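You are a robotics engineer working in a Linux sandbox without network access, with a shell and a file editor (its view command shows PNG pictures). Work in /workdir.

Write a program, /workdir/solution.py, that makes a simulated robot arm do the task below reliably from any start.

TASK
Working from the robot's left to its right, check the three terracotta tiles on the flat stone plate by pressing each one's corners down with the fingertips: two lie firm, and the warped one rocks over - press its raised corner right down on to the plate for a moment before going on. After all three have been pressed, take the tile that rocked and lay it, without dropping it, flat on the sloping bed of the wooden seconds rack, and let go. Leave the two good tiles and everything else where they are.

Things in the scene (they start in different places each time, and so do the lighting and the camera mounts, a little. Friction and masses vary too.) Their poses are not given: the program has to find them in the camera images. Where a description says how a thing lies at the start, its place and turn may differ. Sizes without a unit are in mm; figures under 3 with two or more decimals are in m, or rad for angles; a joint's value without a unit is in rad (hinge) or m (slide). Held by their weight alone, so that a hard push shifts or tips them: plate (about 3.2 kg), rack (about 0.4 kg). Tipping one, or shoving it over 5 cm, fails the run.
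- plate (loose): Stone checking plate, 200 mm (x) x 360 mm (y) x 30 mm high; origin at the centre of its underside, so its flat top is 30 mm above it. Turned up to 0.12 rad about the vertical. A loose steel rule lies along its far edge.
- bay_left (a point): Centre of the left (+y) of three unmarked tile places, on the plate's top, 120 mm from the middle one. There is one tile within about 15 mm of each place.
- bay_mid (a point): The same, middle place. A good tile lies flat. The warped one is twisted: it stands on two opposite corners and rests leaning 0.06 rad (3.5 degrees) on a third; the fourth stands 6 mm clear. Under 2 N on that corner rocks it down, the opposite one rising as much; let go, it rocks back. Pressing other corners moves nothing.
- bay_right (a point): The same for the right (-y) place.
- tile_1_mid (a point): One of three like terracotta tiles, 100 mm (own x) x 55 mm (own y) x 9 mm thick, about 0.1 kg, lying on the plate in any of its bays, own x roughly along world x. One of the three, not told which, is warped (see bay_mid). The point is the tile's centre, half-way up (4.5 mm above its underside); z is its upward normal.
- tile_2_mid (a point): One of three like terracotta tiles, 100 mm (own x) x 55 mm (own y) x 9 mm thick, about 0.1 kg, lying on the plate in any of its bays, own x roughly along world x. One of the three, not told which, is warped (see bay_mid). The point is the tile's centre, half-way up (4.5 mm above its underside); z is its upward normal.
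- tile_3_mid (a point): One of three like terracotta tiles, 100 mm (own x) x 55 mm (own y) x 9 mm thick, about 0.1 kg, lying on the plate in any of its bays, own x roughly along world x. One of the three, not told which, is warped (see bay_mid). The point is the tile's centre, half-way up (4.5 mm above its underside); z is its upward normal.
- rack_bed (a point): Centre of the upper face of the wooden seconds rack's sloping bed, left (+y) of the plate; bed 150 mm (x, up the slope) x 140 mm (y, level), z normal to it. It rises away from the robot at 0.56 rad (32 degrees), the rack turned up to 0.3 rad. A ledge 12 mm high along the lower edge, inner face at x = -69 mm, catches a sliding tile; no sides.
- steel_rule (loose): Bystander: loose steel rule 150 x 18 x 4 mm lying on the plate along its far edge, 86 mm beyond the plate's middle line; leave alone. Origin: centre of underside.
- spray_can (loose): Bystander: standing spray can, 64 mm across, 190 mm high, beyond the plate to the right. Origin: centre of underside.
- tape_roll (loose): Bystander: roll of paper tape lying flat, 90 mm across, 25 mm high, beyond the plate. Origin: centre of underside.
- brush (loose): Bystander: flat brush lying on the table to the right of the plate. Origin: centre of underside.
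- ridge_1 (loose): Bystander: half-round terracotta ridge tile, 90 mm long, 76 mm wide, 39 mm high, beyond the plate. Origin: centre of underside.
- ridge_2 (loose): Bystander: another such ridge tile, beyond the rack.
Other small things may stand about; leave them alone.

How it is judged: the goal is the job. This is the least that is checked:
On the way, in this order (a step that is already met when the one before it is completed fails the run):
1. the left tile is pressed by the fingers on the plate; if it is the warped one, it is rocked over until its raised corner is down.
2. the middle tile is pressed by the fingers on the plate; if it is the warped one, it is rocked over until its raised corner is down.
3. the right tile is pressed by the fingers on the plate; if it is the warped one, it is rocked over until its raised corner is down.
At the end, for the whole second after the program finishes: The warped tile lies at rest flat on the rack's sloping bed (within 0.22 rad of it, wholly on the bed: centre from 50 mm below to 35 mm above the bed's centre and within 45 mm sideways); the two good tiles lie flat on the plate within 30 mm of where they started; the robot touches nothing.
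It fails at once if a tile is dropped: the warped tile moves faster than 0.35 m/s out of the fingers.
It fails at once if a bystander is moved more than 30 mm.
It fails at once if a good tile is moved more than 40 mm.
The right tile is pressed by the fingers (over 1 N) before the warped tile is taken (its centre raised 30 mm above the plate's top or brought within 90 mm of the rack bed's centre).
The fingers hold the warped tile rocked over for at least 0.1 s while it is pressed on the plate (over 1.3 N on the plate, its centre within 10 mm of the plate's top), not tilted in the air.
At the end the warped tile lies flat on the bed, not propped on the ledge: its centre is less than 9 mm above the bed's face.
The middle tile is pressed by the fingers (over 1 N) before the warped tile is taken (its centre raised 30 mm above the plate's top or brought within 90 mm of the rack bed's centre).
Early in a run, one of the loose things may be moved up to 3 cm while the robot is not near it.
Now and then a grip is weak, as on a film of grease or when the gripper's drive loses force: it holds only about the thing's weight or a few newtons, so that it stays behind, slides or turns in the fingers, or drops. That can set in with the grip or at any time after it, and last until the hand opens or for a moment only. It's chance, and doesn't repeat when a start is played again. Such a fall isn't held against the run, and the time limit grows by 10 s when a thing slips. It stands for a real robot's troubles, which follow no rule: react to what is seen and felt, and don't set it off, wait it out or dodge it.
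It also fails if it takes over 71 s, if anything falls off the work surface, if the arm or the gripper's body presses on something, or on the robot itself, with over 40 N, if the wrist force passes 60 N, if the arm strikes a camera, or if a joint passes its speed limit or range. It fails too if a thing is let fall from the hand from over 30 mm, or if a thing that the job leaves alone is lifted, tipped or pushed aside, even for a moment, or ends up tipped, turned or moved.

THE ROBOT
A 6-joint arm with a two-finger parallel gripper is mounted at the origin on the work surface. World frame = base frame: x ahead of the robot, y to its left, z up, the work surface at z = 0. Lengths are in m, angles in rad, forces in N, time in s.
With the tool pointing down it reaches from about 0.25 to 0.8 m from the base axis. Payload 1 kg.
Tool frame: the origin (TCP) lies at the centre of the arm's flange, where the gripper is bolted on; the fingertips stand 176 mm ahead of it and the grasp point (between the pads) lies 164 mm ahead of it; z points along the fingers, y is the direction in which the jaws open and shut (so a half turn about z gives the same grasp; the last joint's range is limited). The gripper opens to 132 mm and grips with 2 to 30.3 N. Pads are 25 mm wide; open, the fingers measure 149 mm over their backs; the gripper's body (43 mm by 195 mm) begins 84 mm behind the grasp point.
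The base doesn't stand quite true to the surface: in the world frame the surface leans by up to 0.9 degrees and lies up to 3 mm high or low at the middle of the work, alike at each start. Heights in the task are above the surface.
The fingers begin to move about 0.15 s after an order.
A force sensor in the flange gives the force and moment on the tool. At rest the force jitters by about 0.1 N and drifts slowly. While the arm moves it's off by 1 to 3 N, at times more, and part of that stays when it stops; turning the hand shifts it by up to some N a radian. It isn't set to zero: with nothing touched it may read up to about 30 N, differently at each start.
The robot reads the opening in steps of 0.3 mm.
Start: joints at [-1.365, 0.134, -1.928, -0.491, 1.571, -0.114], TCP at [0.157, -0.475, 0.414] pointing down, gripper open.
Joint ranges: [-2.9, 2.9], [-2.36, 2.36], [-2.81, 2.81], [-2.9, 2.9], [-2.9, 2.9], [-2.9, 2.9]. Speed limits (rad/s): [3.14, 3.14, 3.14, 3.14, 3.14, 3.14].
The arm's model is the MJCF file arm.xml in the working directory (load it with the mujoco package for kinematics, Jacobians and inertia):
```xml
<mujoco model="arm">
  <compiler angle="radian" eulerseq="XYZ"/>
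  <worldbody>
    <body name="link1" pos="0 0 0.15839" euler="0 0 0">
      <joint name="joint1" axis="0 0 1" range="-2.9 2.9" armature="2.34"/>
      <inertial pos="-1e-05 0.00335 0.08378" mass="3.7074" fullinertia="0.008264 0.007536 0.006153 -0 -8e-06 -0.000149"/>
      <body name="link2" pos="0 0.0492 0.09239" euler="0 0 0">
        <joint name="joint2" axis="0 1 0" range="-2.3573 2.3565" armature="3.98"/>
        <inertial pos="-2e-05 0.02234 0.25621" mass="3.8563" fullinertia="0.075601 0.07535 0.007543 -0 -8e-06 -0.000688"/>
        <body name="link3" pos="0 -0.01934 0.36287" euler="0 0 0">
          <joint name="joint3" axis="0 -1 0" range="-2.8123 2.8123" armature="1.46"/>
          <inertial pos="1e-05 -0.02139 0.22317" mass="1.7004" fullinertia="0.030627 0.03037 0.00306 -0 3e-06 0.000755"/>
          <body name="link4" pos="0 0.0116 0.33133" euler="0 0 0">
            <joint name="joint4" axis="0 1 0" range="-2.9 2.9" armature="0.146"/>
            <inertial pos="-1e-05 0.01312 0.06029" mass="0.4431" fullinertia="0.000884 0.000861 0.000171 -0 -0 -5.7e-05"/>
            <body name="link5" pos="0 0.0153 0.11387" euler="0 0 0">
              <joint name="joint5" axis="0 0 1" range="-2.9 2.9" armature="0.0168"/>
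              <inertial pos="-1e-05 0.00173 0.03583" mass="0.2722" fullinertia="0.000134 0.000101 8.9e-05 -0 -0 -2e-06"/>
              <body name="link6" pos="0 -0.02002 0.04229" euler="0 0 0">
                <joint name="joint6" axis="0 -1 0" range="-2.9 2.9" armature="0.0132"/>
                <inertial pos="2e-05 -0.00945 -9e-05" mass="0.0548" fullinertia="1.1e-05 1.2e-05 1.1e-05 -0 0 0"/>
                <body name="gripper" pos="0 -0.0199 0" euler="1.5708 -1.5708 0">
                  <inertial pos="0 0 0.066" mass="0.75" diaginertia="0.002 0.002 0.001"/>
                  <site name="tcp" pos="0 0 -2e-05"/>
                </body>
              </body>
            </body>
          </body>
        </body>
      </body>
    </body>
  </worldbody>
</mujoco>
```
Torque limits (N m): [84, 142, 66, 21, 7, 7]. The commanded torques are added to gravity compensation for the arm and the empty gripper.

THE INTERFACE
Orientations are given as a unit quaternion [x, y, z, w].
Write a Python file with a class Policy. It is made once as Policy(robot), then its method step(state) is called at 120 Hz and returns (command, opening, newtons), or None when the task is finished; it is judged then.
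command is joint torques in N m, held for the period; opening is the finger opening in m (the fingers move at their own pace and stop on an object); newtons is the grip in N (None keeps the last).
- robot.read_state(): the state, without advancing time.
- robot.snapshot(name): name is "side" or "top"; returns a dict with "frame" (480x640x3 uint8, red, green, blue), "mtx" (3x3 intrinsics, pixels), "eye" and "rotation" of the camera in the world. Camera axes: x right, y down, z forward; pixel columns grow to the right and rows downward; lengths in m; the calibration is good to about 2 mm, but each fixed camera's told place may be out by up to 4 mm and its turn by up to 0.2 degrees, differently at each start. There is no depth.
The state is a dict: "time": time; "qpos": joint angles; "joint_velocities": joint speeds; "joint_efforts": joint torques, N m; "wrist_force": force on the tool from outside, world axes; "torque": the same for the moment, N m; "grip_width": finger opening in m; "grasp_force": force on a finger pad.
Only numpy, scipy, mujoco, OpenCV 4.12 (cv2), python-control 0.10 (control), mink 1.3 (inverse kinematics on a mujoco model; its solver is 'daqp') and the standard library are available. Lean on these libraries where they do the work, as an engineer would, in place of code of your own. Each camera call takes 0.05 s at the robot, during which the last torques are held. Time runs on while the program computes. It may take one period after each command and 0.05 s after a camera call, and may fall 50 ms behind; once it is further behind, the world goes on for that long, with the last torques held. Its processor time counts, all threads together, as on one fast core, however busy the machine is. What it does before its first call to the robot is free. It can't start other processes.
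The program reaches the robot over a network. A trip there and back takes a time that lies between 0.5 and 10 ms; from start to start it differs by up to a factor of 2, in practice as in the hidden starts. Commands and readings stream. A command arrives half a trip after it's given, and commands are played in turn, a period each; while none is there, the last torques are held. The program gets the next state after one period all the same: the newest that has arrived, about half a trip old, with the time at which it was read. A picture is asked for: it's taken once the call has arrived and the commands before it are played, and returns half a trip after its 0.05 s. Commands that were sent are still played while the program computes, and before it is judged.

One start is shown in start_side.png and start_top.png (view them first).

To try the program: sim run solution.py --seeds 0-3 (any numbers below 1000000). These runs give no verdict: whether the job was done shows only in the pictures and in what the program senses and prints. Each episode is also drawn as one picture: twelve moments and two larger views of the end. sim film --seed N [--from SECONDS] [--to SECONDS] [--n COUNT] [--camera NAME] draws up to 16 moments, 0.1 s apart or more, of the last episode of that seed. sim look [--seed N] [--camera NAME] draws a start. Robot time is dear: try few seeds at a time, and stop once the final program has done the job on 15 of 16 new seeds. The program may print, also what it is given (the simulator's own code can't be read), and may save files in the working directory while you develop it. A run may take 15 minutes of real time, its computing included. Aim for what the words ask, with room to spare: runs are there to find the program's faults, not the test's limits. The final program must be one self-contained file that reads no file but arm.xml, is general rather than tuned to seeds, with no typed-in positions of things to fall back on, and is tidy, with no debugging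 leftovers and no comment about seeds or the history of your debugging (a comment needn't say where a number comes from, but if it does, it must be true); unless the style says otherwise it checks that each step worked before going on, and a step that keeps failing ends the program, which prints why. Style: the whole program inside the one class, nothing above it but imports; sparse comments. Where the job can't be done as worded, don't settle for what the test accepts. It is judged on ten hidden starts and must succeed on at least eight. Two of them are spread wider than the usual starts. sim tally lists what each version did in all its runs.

View /workdir/start_side.png

View /workdir/start_top.png

```bash
cd /workdir; ls -la; sim --help; sim run --help; sim film --help; sim look --help; nproc; python -V
```

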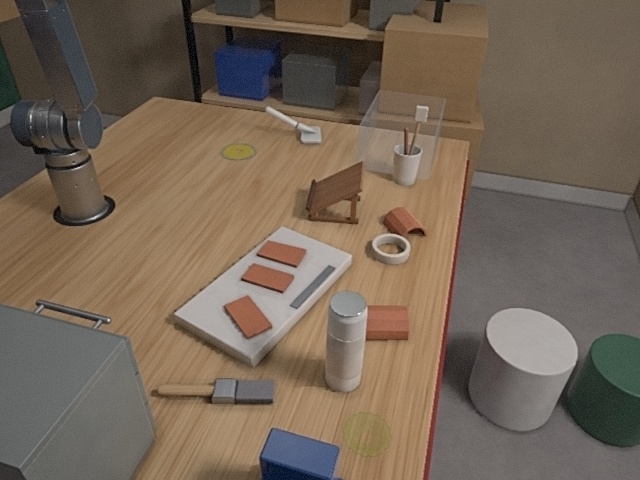

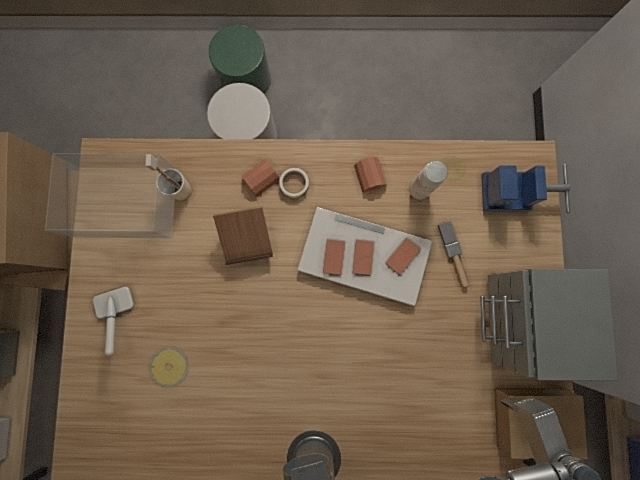

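```text
total 864
drwxr-xr-x  3 agent agent   4096 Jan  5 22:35 .
drwxr-xr-x 23 root  root    4096 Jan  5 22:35 ..
-rw-r--r--  1 agent agent   2075 Jan  1  1970 arm.xml
drwxr-xr-x  2 agent agent   4096 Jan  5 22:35 pics
-rw-r--r--  1 agent agent 437085 Jan  1  1970 start_side.png
-rw-r--r--  1 agent agent 426195 Jan  1  1970 start_top.png
usage: sim [-h] {run,look,film,tally} ...

positional arguments:
  {run,look,film,tally}

options:
  -h, --help            show this help message and exit
usage: sim run [-h] [--seeds SEEDS] [--film] program

positional arguments:
  program

options:
  -h, --help     show this help message and exit
  --seeds SEEDS
  --film
usage: sim film [-h] [--seed SEED] [--from START] [--to STOP] [--n N]
                [--camera CAMERA]

options:
  -h, --help       show this help message and exit
  --seed SEED
  --from START
  --to STOP
  --n N
  --camera CAMERA
usage: sim look [-h] [--seed SEED] [--camera CAMERA]

options:
  -h, --help       show this help message and exit
  --seed SEED
  --camera CAMERA
4
Python 3.13.15
```

```bash
cd /workdir; for s in 0 1 2 3 4 5 6 7; do sim look --seed $s; done; ls pics; sim tally
```

```text
picture: /workdir/pics/look_1.png
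picture: /workdir/pics/look_2.png
picture: /workdir/pics/look_3.png
picture: /workdir/pics/look_4.png
picture: /workdir/pics/look_5.png
picture: /workdir/pics/look_6.png
picture: /workdir/pics/look_7.png
picture: /workdir/pics/look_8.png
look_1.png
look_2.png
look_3.png
look_4.png
look_5.png
look_6.png
look_7.png
look_8.png
no runs yet
```

View /workdir/pics/look_1.png

```bash
cd /workdir; python -c "
import cv2
print(cv2.imread('pics/look_1.png').shape)"; cat arm.xml | head -5
```

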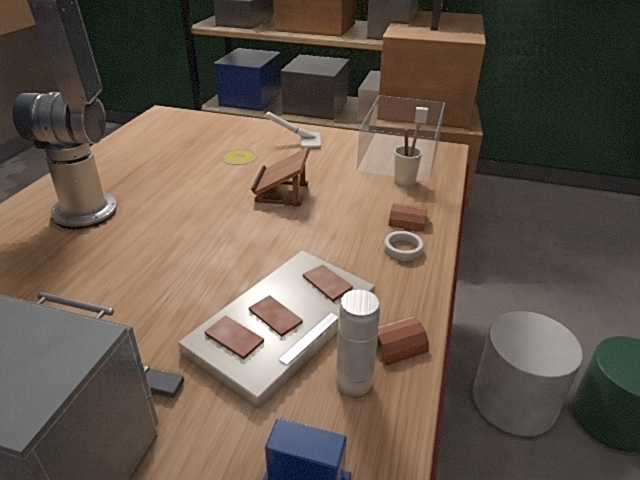

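```text
(480, 640, 3)
<mujoco model="arm">
  <compiler angle="radian" eulerseq="XYZ"/>
  <worldbody>
    <body name="link1" pos="0 0 0.15839" euler="0 0 0">
      <joint name="joint1" axis="0 0 1" range="-2.9 2.9" armature="2.34"/>
```

```bash
cd /workdir; mkdir -p data; cat > cap.py <<'E'
import numpy as np, pickle, time, os
class Policy:
    def __init__(s, robot):
        s.r=robot
    def step(s, st):
        d={'st':st}
        for c in('top','side'):
            d[c]=[s.r.snapshot(c) for _ in range(3)]
        pickle.dump(d,open('/workdir/data/cap_%d.pkl'%time.time_ns(),'wb'))
        print(st); print({c:{k:np.round(v,4).tolist() for k,v in d[c][0].items() if k!='frame'} for c in('top','side')})
        print(s.r.read_state())
        return None
E
time sim run cap.py --seeds 0-1; ls data pics
```

```text
seed 0: ran (1.64 s)
  peaks (forces smoothed over 0.04 s; joint_speed as a share of its limit): {'wrist_N': 0.06, 'joint_speed': 0.0}
  printed:
    {'time': 0.0, 'qpos': array([-1.364795  ,  0.13447456, -1.92932486, -0.49060716,  1.57080491,
           -0.11381114]), 'joint_velocities': array([ 6.18206832e-04, -3.57209785e-04, -1.24696459e-03, -5.15134742e-04,
           -1.02962871e-03, -3.64421132e-05]), 'joint_efforts': array([-1.66857119e-01, -1.22534803e+01,  9.57267453e+00, -1.94584959e+00,
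           -1.08600998e-02,  2.13556689e-03]), 'wrist_force': array([ 2.68978087,  4.66918803, -7.78895789]), 'torque': array([ 0.15565672, -0.01800806,  0.04443157]), 'grasp_force': 0.0, 'grip_width': 0.13192}
    {'top': {'mtx': [[404.2353, 0.0, 316.3246], [0.0, 404.2353, 239.6264], [0.0, 0.0, 1.0]], 'eye': [0.4439, -0.0155, 1.1954], 'rotation': [-0.7022, 0.7066, -0.0605, 0.0625]}, 'side': {'mtx': [[505.1956, 0.0, 319.8662], [0.0, 505.1956, 232.7443], [0.0, 0.0, 1.0]], 'eye': [0.8927, -0.9163, 0.7134], 'rotation': [0.8746, 0.1301, -0.0559, -0.4637]}}
    {'time': 0.3417, 'qpos': array([-1.3647971 ,  0.13447376, -1.92933193, -0.49061651,  1.57080208,
           -0.11379568]), 'joint_velocities': array([-8.38940797e-04,  4.43743779e-04, -6.64292210e-04,  1.14458604e-04,
           -5.75600460e-05, -1.84634340e-04]), 'joint_efforts': array([-1.71230855e-01, -1.23552654e+01,  9.56577977e+00, -1.91514193e+00,
           -1.60638547e-02,  3.08624581e-03]), 'wrist_force': array([ 2.60447147,  4.60368776, -7.62374058]), 'torque': array([ 0.16303379, -0.01346756,  0.03547468]), 'grasp_force': 0.0, 'grip_width': 0.13192}
seed 1: ran (1.64 s)
  peaks (forces smoothed over 0.04 s; joint_speed as a share of its limit): {'wrist_N': 0.06, 'joint_speed': 0.0}
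  printed:
    {'time': 0.0, 'qpos': array([-1.36478988,  0.13447925, -1.929332  , -0.49061226,  1.57080635,
           -0.11379759]), 'joint_velocities': array([-2.31445038e-04,  2.41735526e-04, -1.06574849e-03, -5.49107400e-05,
            1.33468723e-03,  1.03562343e-03]), 'joint_efforts': array([-1.65721972e-01, -1.22603445e+01,  9.57526532e+00, -1.94507221e+00,
           -5.07564562e-03,  4.91636546e-03]), 'wrist_force': array([ 0.55702422, -4.80817334, -2.01811765]), 'torque': array([0.02271286, 0.00735231, 0.01222357]), 'grasp_force': 0.0, 'grip_width': 0.13192}
    {'top': {'mtx': [[404.2353, 0.0, 316.3246], [0.0, 404.2353, 239.6264], [0.0, 0.0, 1.0]], 'eye': [0.4285, -0.0058, 1.2179], 'rotation': [-0.6968, 0.7114, -0.0622, 0.0668]}, 'side': {'mtx': [[505.1956, 0.0, 319.8662], [0.0, 505.1956, 232.7443], [0.0, 0.0, 1.0]], 'eye': [0.892, -0.9018, 0.7276], 'rotation': [0.8797, 0.1143, -0.0647, -0.4571]}}
    {'time': 0.3417, 'qpos': array([-1.36478947,  0.13447563, -1.92932814, -0.49061611,  1.57080928,
           -0.11380608]), 'joint_velocities': array([ 6.35614797e-04,  1.38755764e-04,  7.14919268e-04,  7.41963965e-05,
           -3.54887806e-04,  4.46115885e-04]), 'joint_efforts': array([-1.83630397e-01, -1.23577132e+01,  9.56717917e+00, -1.90440475e+00,
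           -6.96435899e-03, -2.14162373e-03]), 'wrist_force': array([ 0.67714344, -4.9661907 , -1.84031738]), 'torque': array([ 0.00767853, -0.01974357,  0.01169538]), 'grasp_force': 0.0, 'grip_width': 0.13192}
2 run
data:
cap_1799188541515641443.pkl
cap_1799188541528004362.pkl

pics:
look_1.png
look_2.png
look_3.png
look_4.png
look_5.png
look_6.png
look_7.png
look_8.png

real	0m2.388s
user	0m0.020s
sys	0m0.004s
```

```bash
cd /workdir; rm data/*; sed -i '/print/d' cap.py; for s in $(seq 0 23); do sim run cap.py --seeds $s >/dev/null; mv data/cap_*.pkl data/s$s.pkl; done; ls data
cat > mont.py <<'E'
import pickle,cv2,numpy as np
for c,box in(('top',(130,110,530,360)),('side',(110,130,490,430))):
  for h in range(2):
    ims=[]
    for s in range(12*h,12*h+12):
        d=pickle.load(open(f'data/s{s}.pkl','rb'))
        im=d[c][0]['frame'][box[1]:box[3],box[0]:box[2],::-1].copy()
        im=cv2.resize(im,None,fx=1.4,fy=1.4,interpolation=cv2.INTER_CUBIC)
        cv2.putText(im,str(s),(5,20),0,.7,(0,255,0),2); ims.append(im)
    cv2.imwrite(f'pics/m_{c}{h}.png',np.vstack([np.hstack(ims[i:i+3]) for i in range(0,12,3)]))
E
python mont.py
```

View /workdir/pics/m_top0.png

View /workdir/pics/m_top1.png

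View /workdir/pics/m_side0.png

View /workdir/pics/m_side1.png

```text
s0.pkl
s1.pkl
s10.pkl
s11.pkl
s12.pkl
s13.pkl
s14.pkl
s15.pkl
s16.pkl
s17.pkl
s18.pkl
s19.pkl
s2.pkl
s20.pkl
s21.pkl
s22.pkl
s23.pkl
s3.pkl
s4.pkl
s5.pkl
s6.pkl
s7.pkl
s8.pkl
s9.pkl
```

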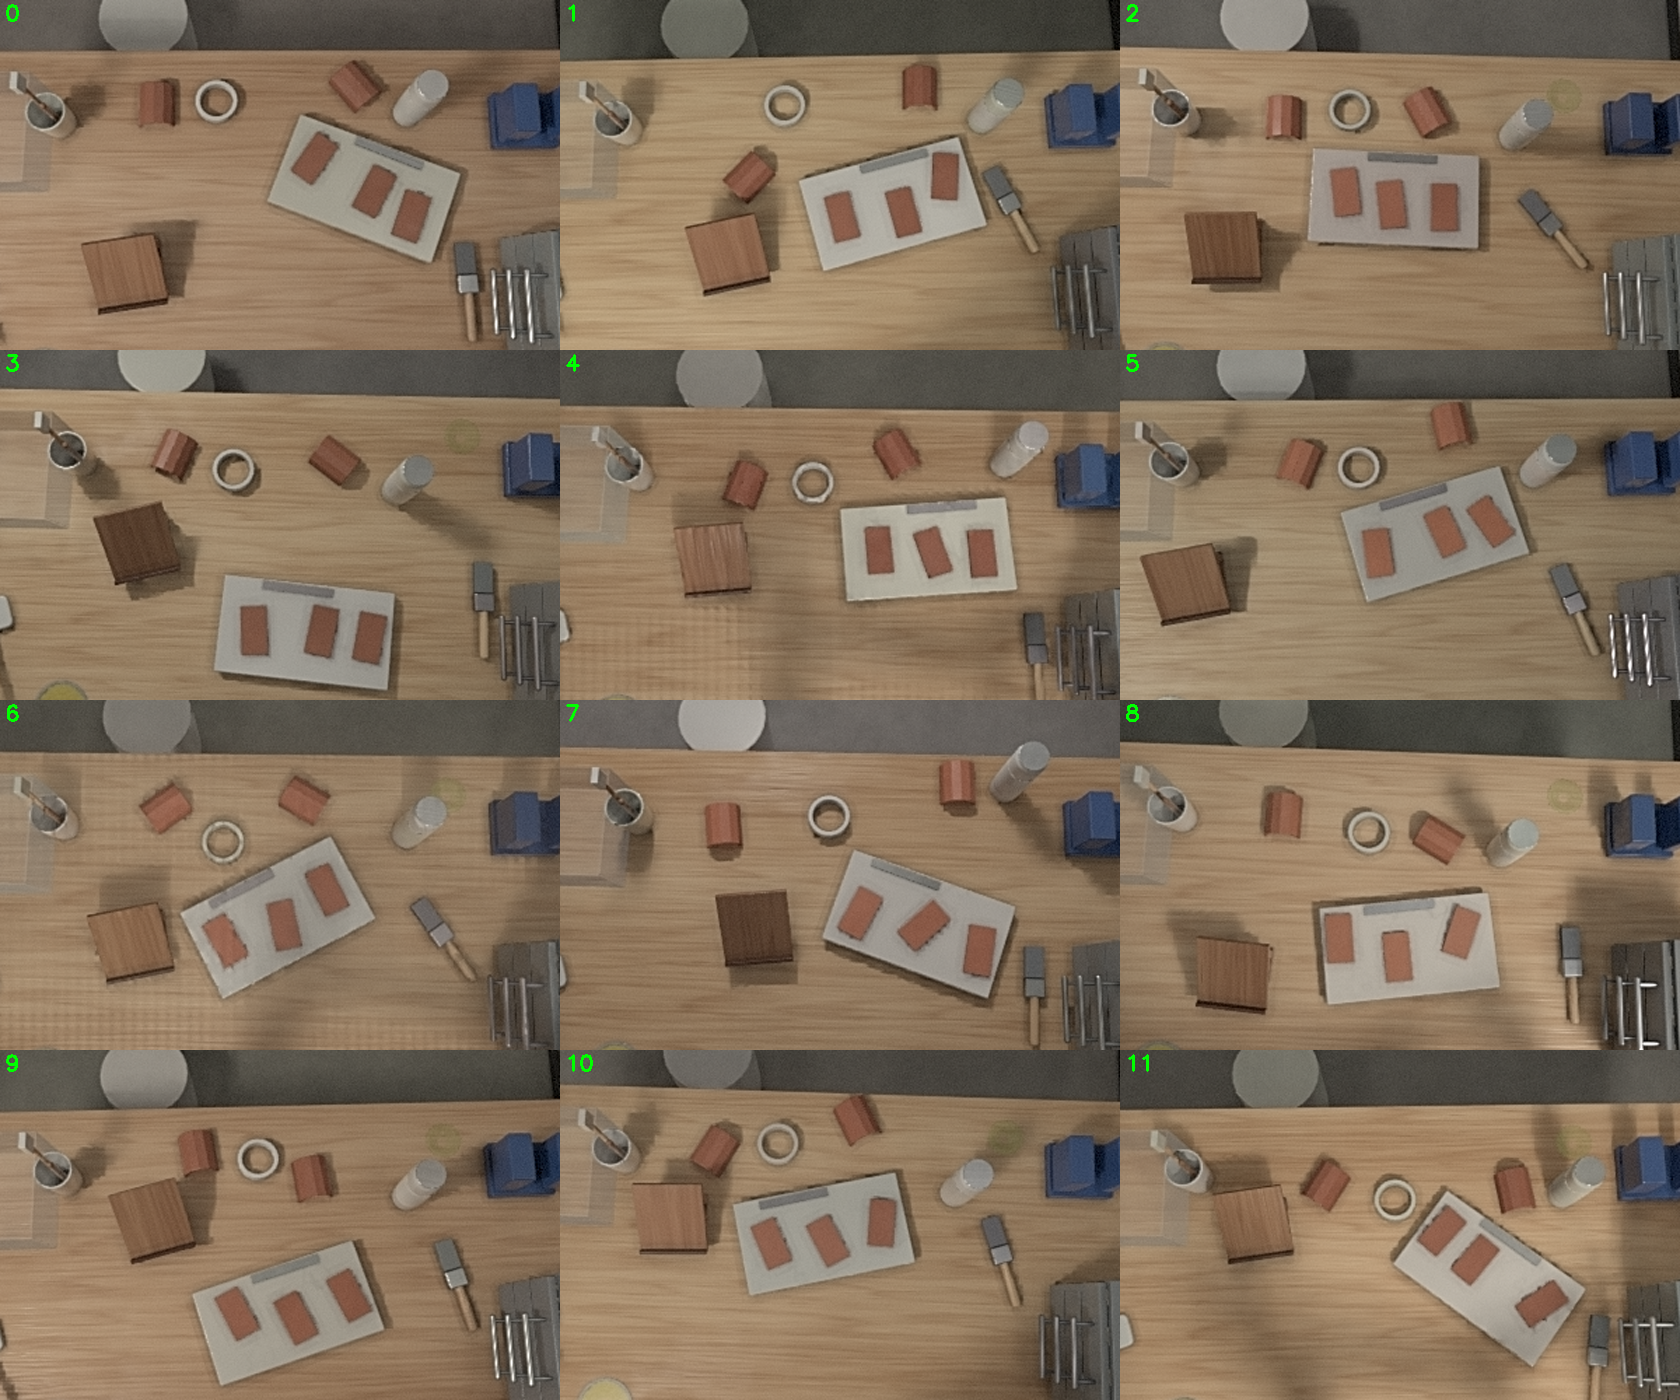

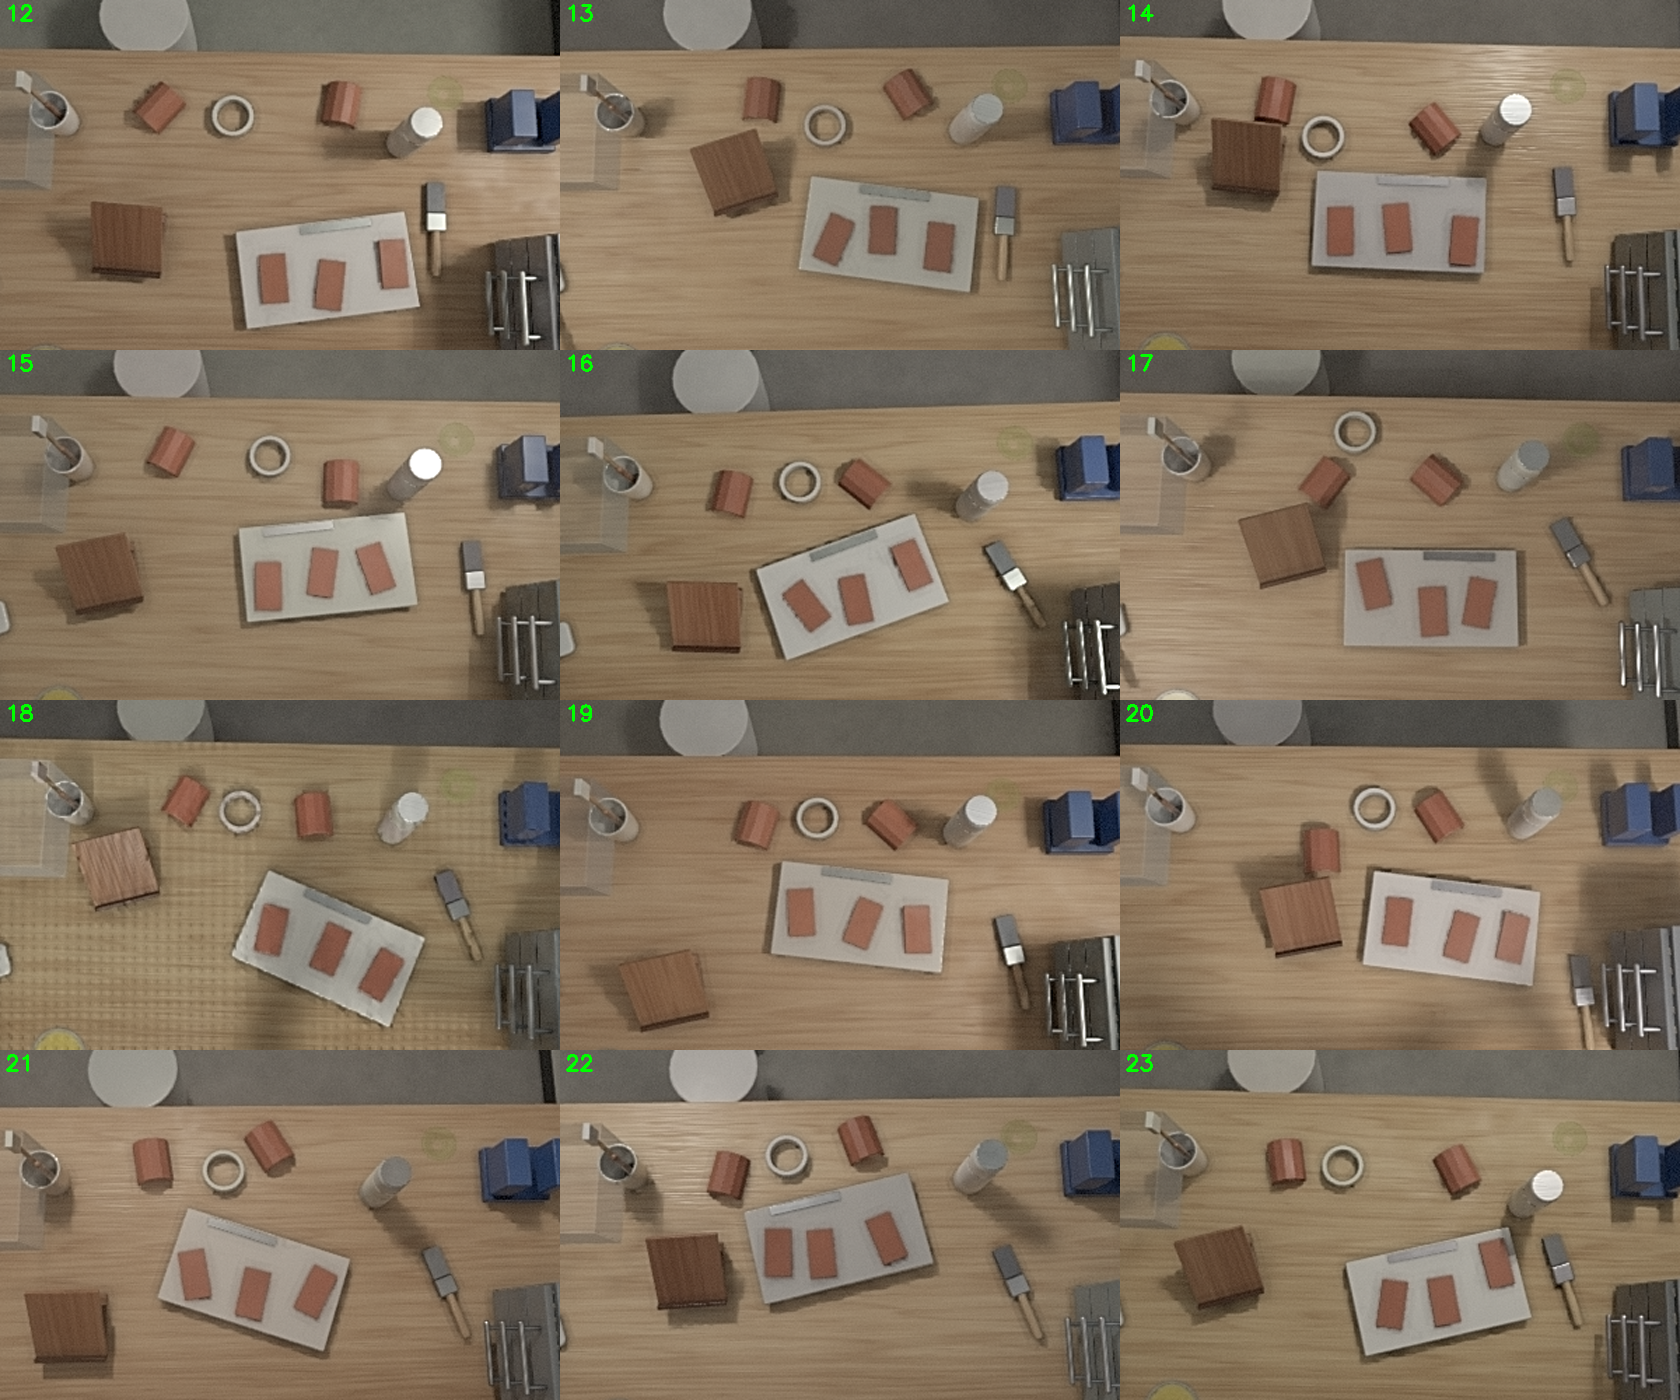

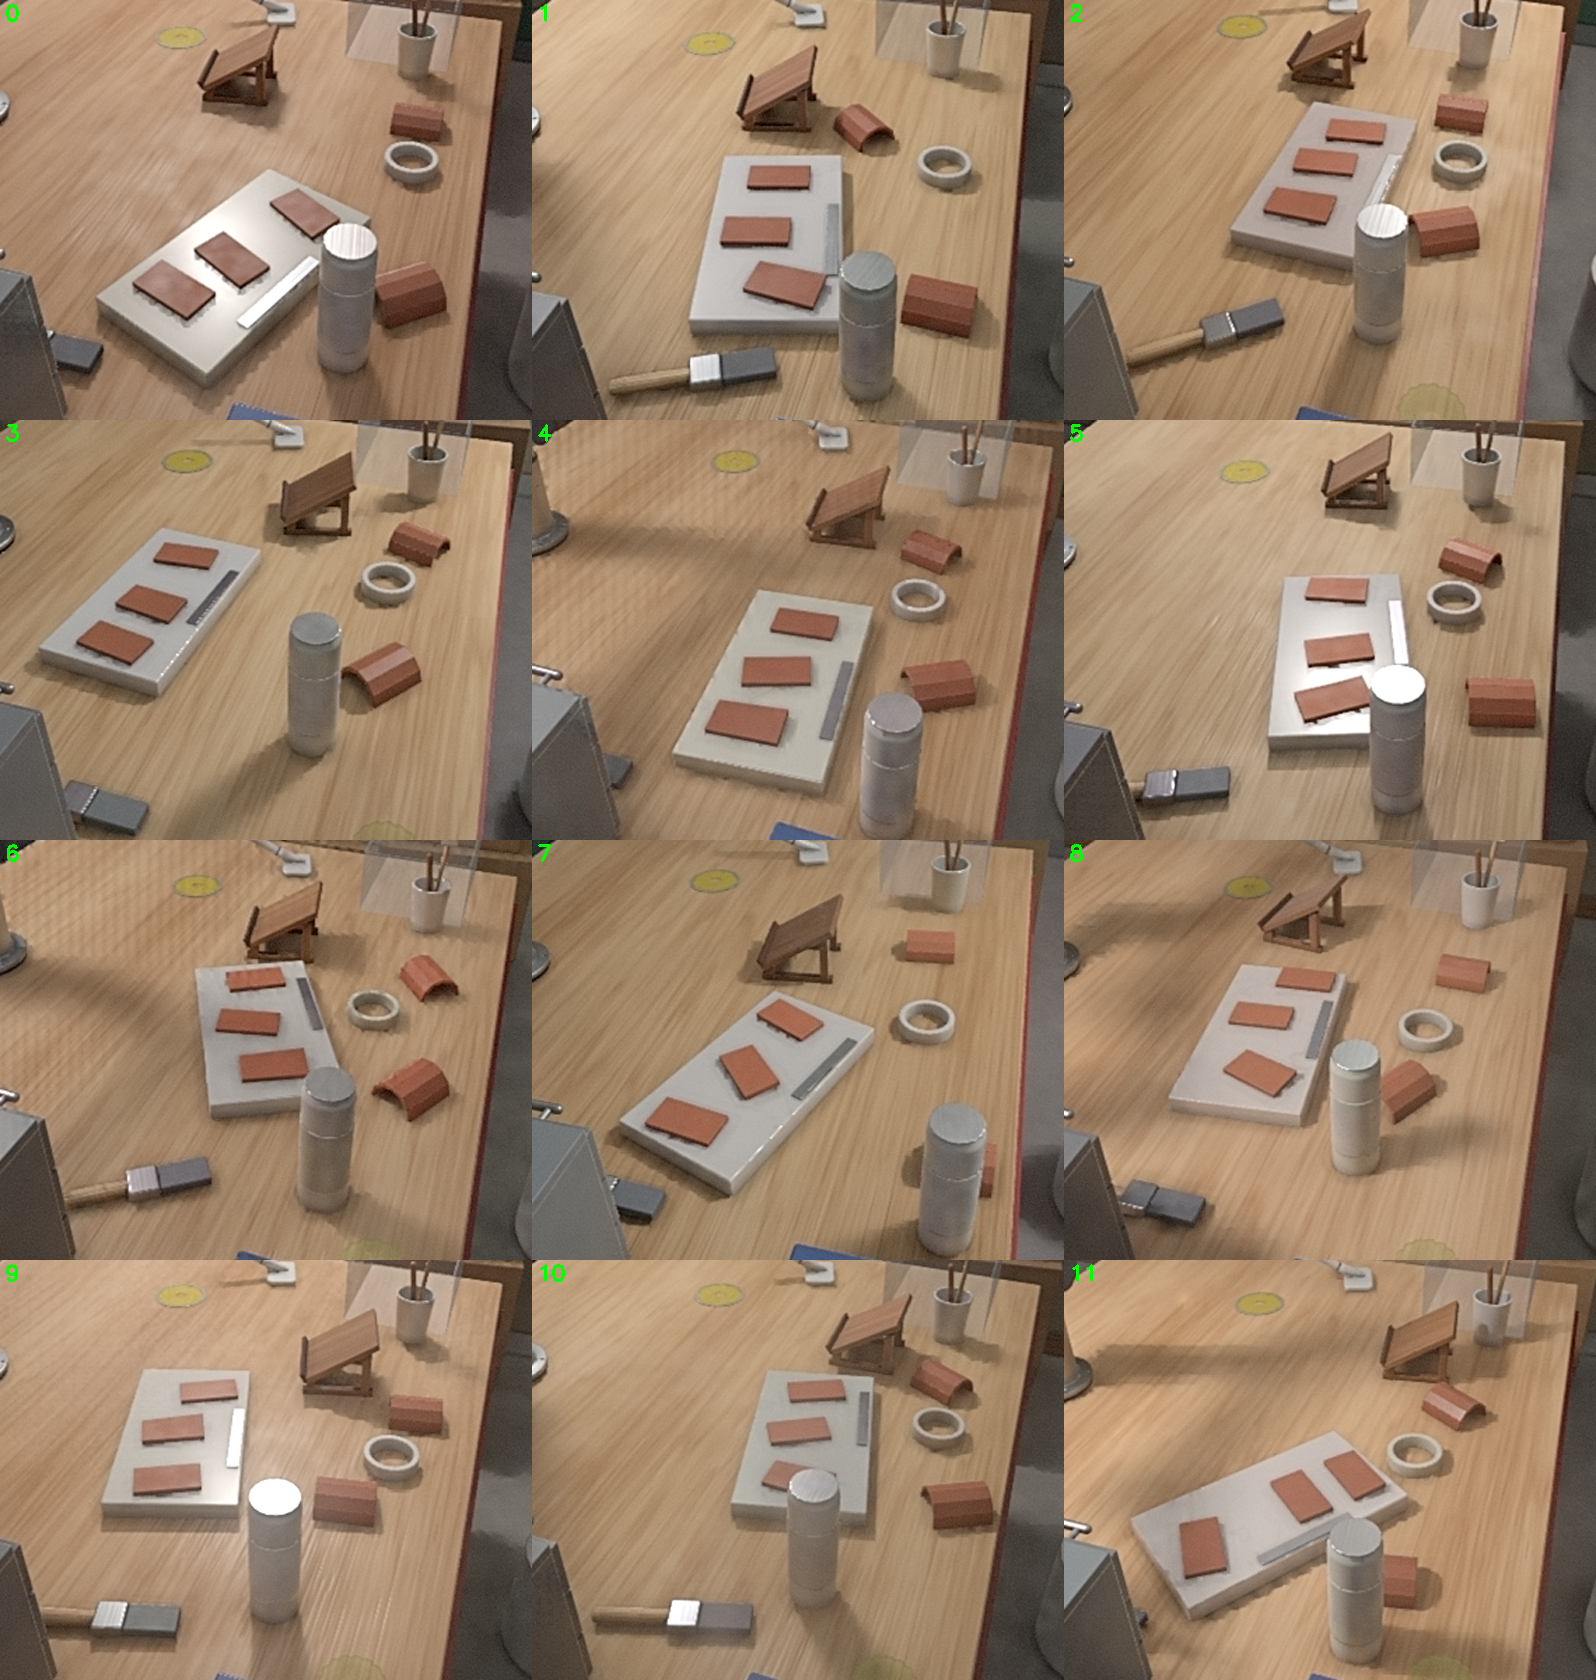

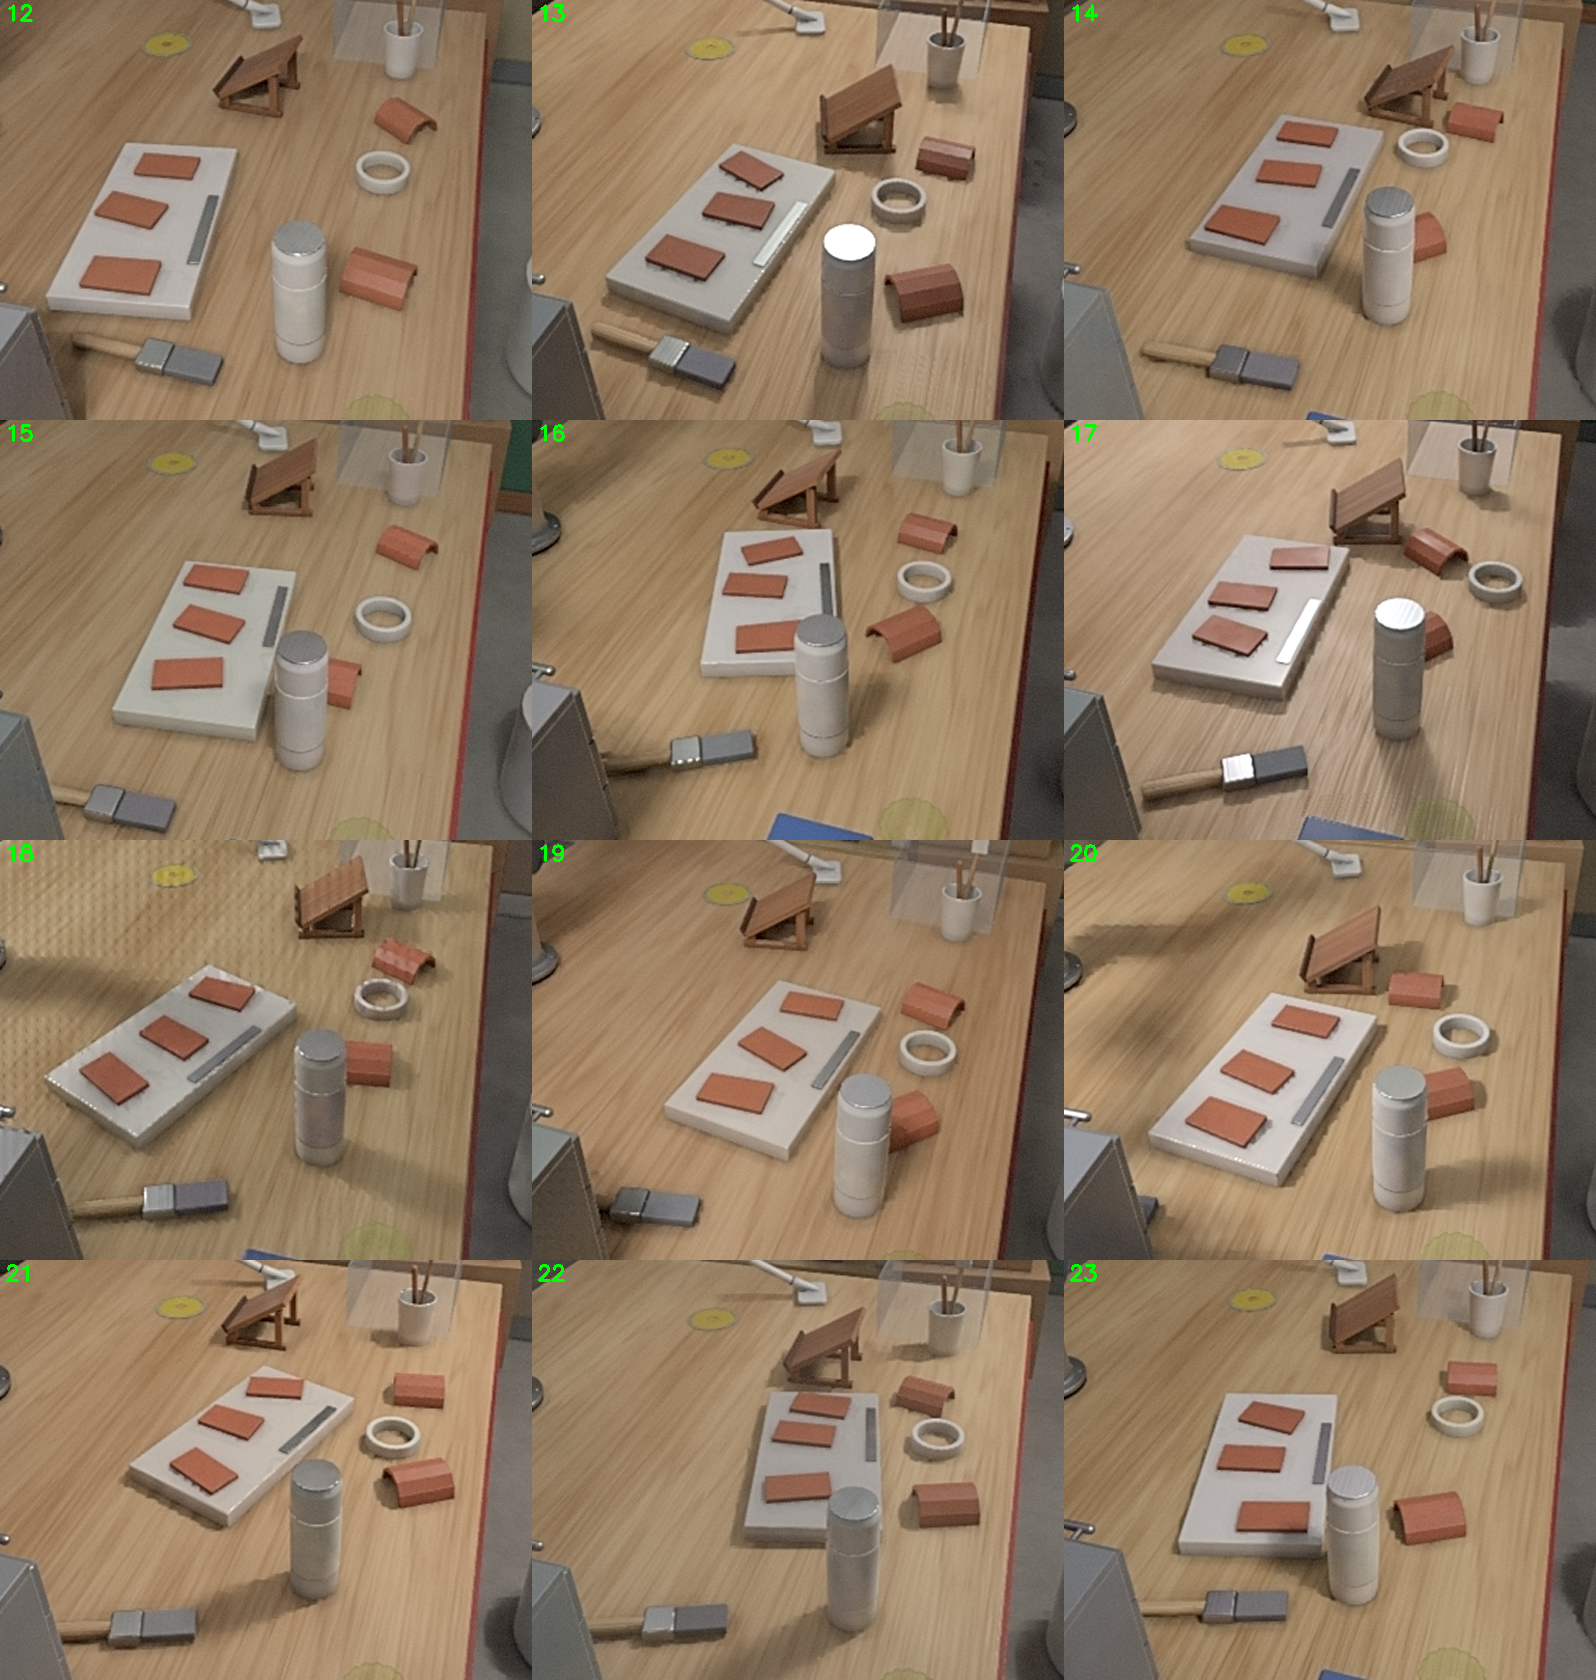

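```bash
cd /workdir; cat > zoom.py <<'E'
import pickle,cv2,numpy as np
rows=[]
for s,t,sd in((1,(250,290),(285,195)),(10,(208,230),(350,183)),(16,(232,300),(300,180)),(20,(258,265),(310,210))):
    d=pickle.load(open(f'data/s{s}.pkl','rb'));r=[]
    for c,p in(('top',t),('side',sd),('side',(290,300))):
        im=np.mean([x['frame'] for x in d[c]],0).astype('uint8')[p[1]-40:p[1]+40,p[0]-50:p[0]+50,::-1]
        r.append(cv2.resize(im,None,fx=5,fy=5,interpolation=cv2.INTER_CUBIC))
    rows.append(np.hstack(r))
    print(np.std(d['top'][0]['frame'].astype(float)-d['top'][1]['frame'])/1.41, d['top'][0]['eye'],d['top'][1]['eye'])
cv2.imwrite('pics/z.png',np.vstack(rows))
E
python zoom.py
```

View /workdir/pics/z.png

```text
2.7203854297883443 [ 0.42854588 -0.0058111   1.21790999] [ 0.42854588 -0.0058111   1.21790999]
2.745593507270444 [ 0.46403969 -0.01373559  1.22817848] [ 0.46403969 -0.01373559  1.22817848]
2.7896372563246445 [ 0.43987135 -0.02783873  1.21896954] [ 0.43987135 -0.02783873  1.21896954]
2.6391013872213063 [0.45977793 0.0117268  1.22238294] [0.45977793 0.0117268  1.22238294]
```

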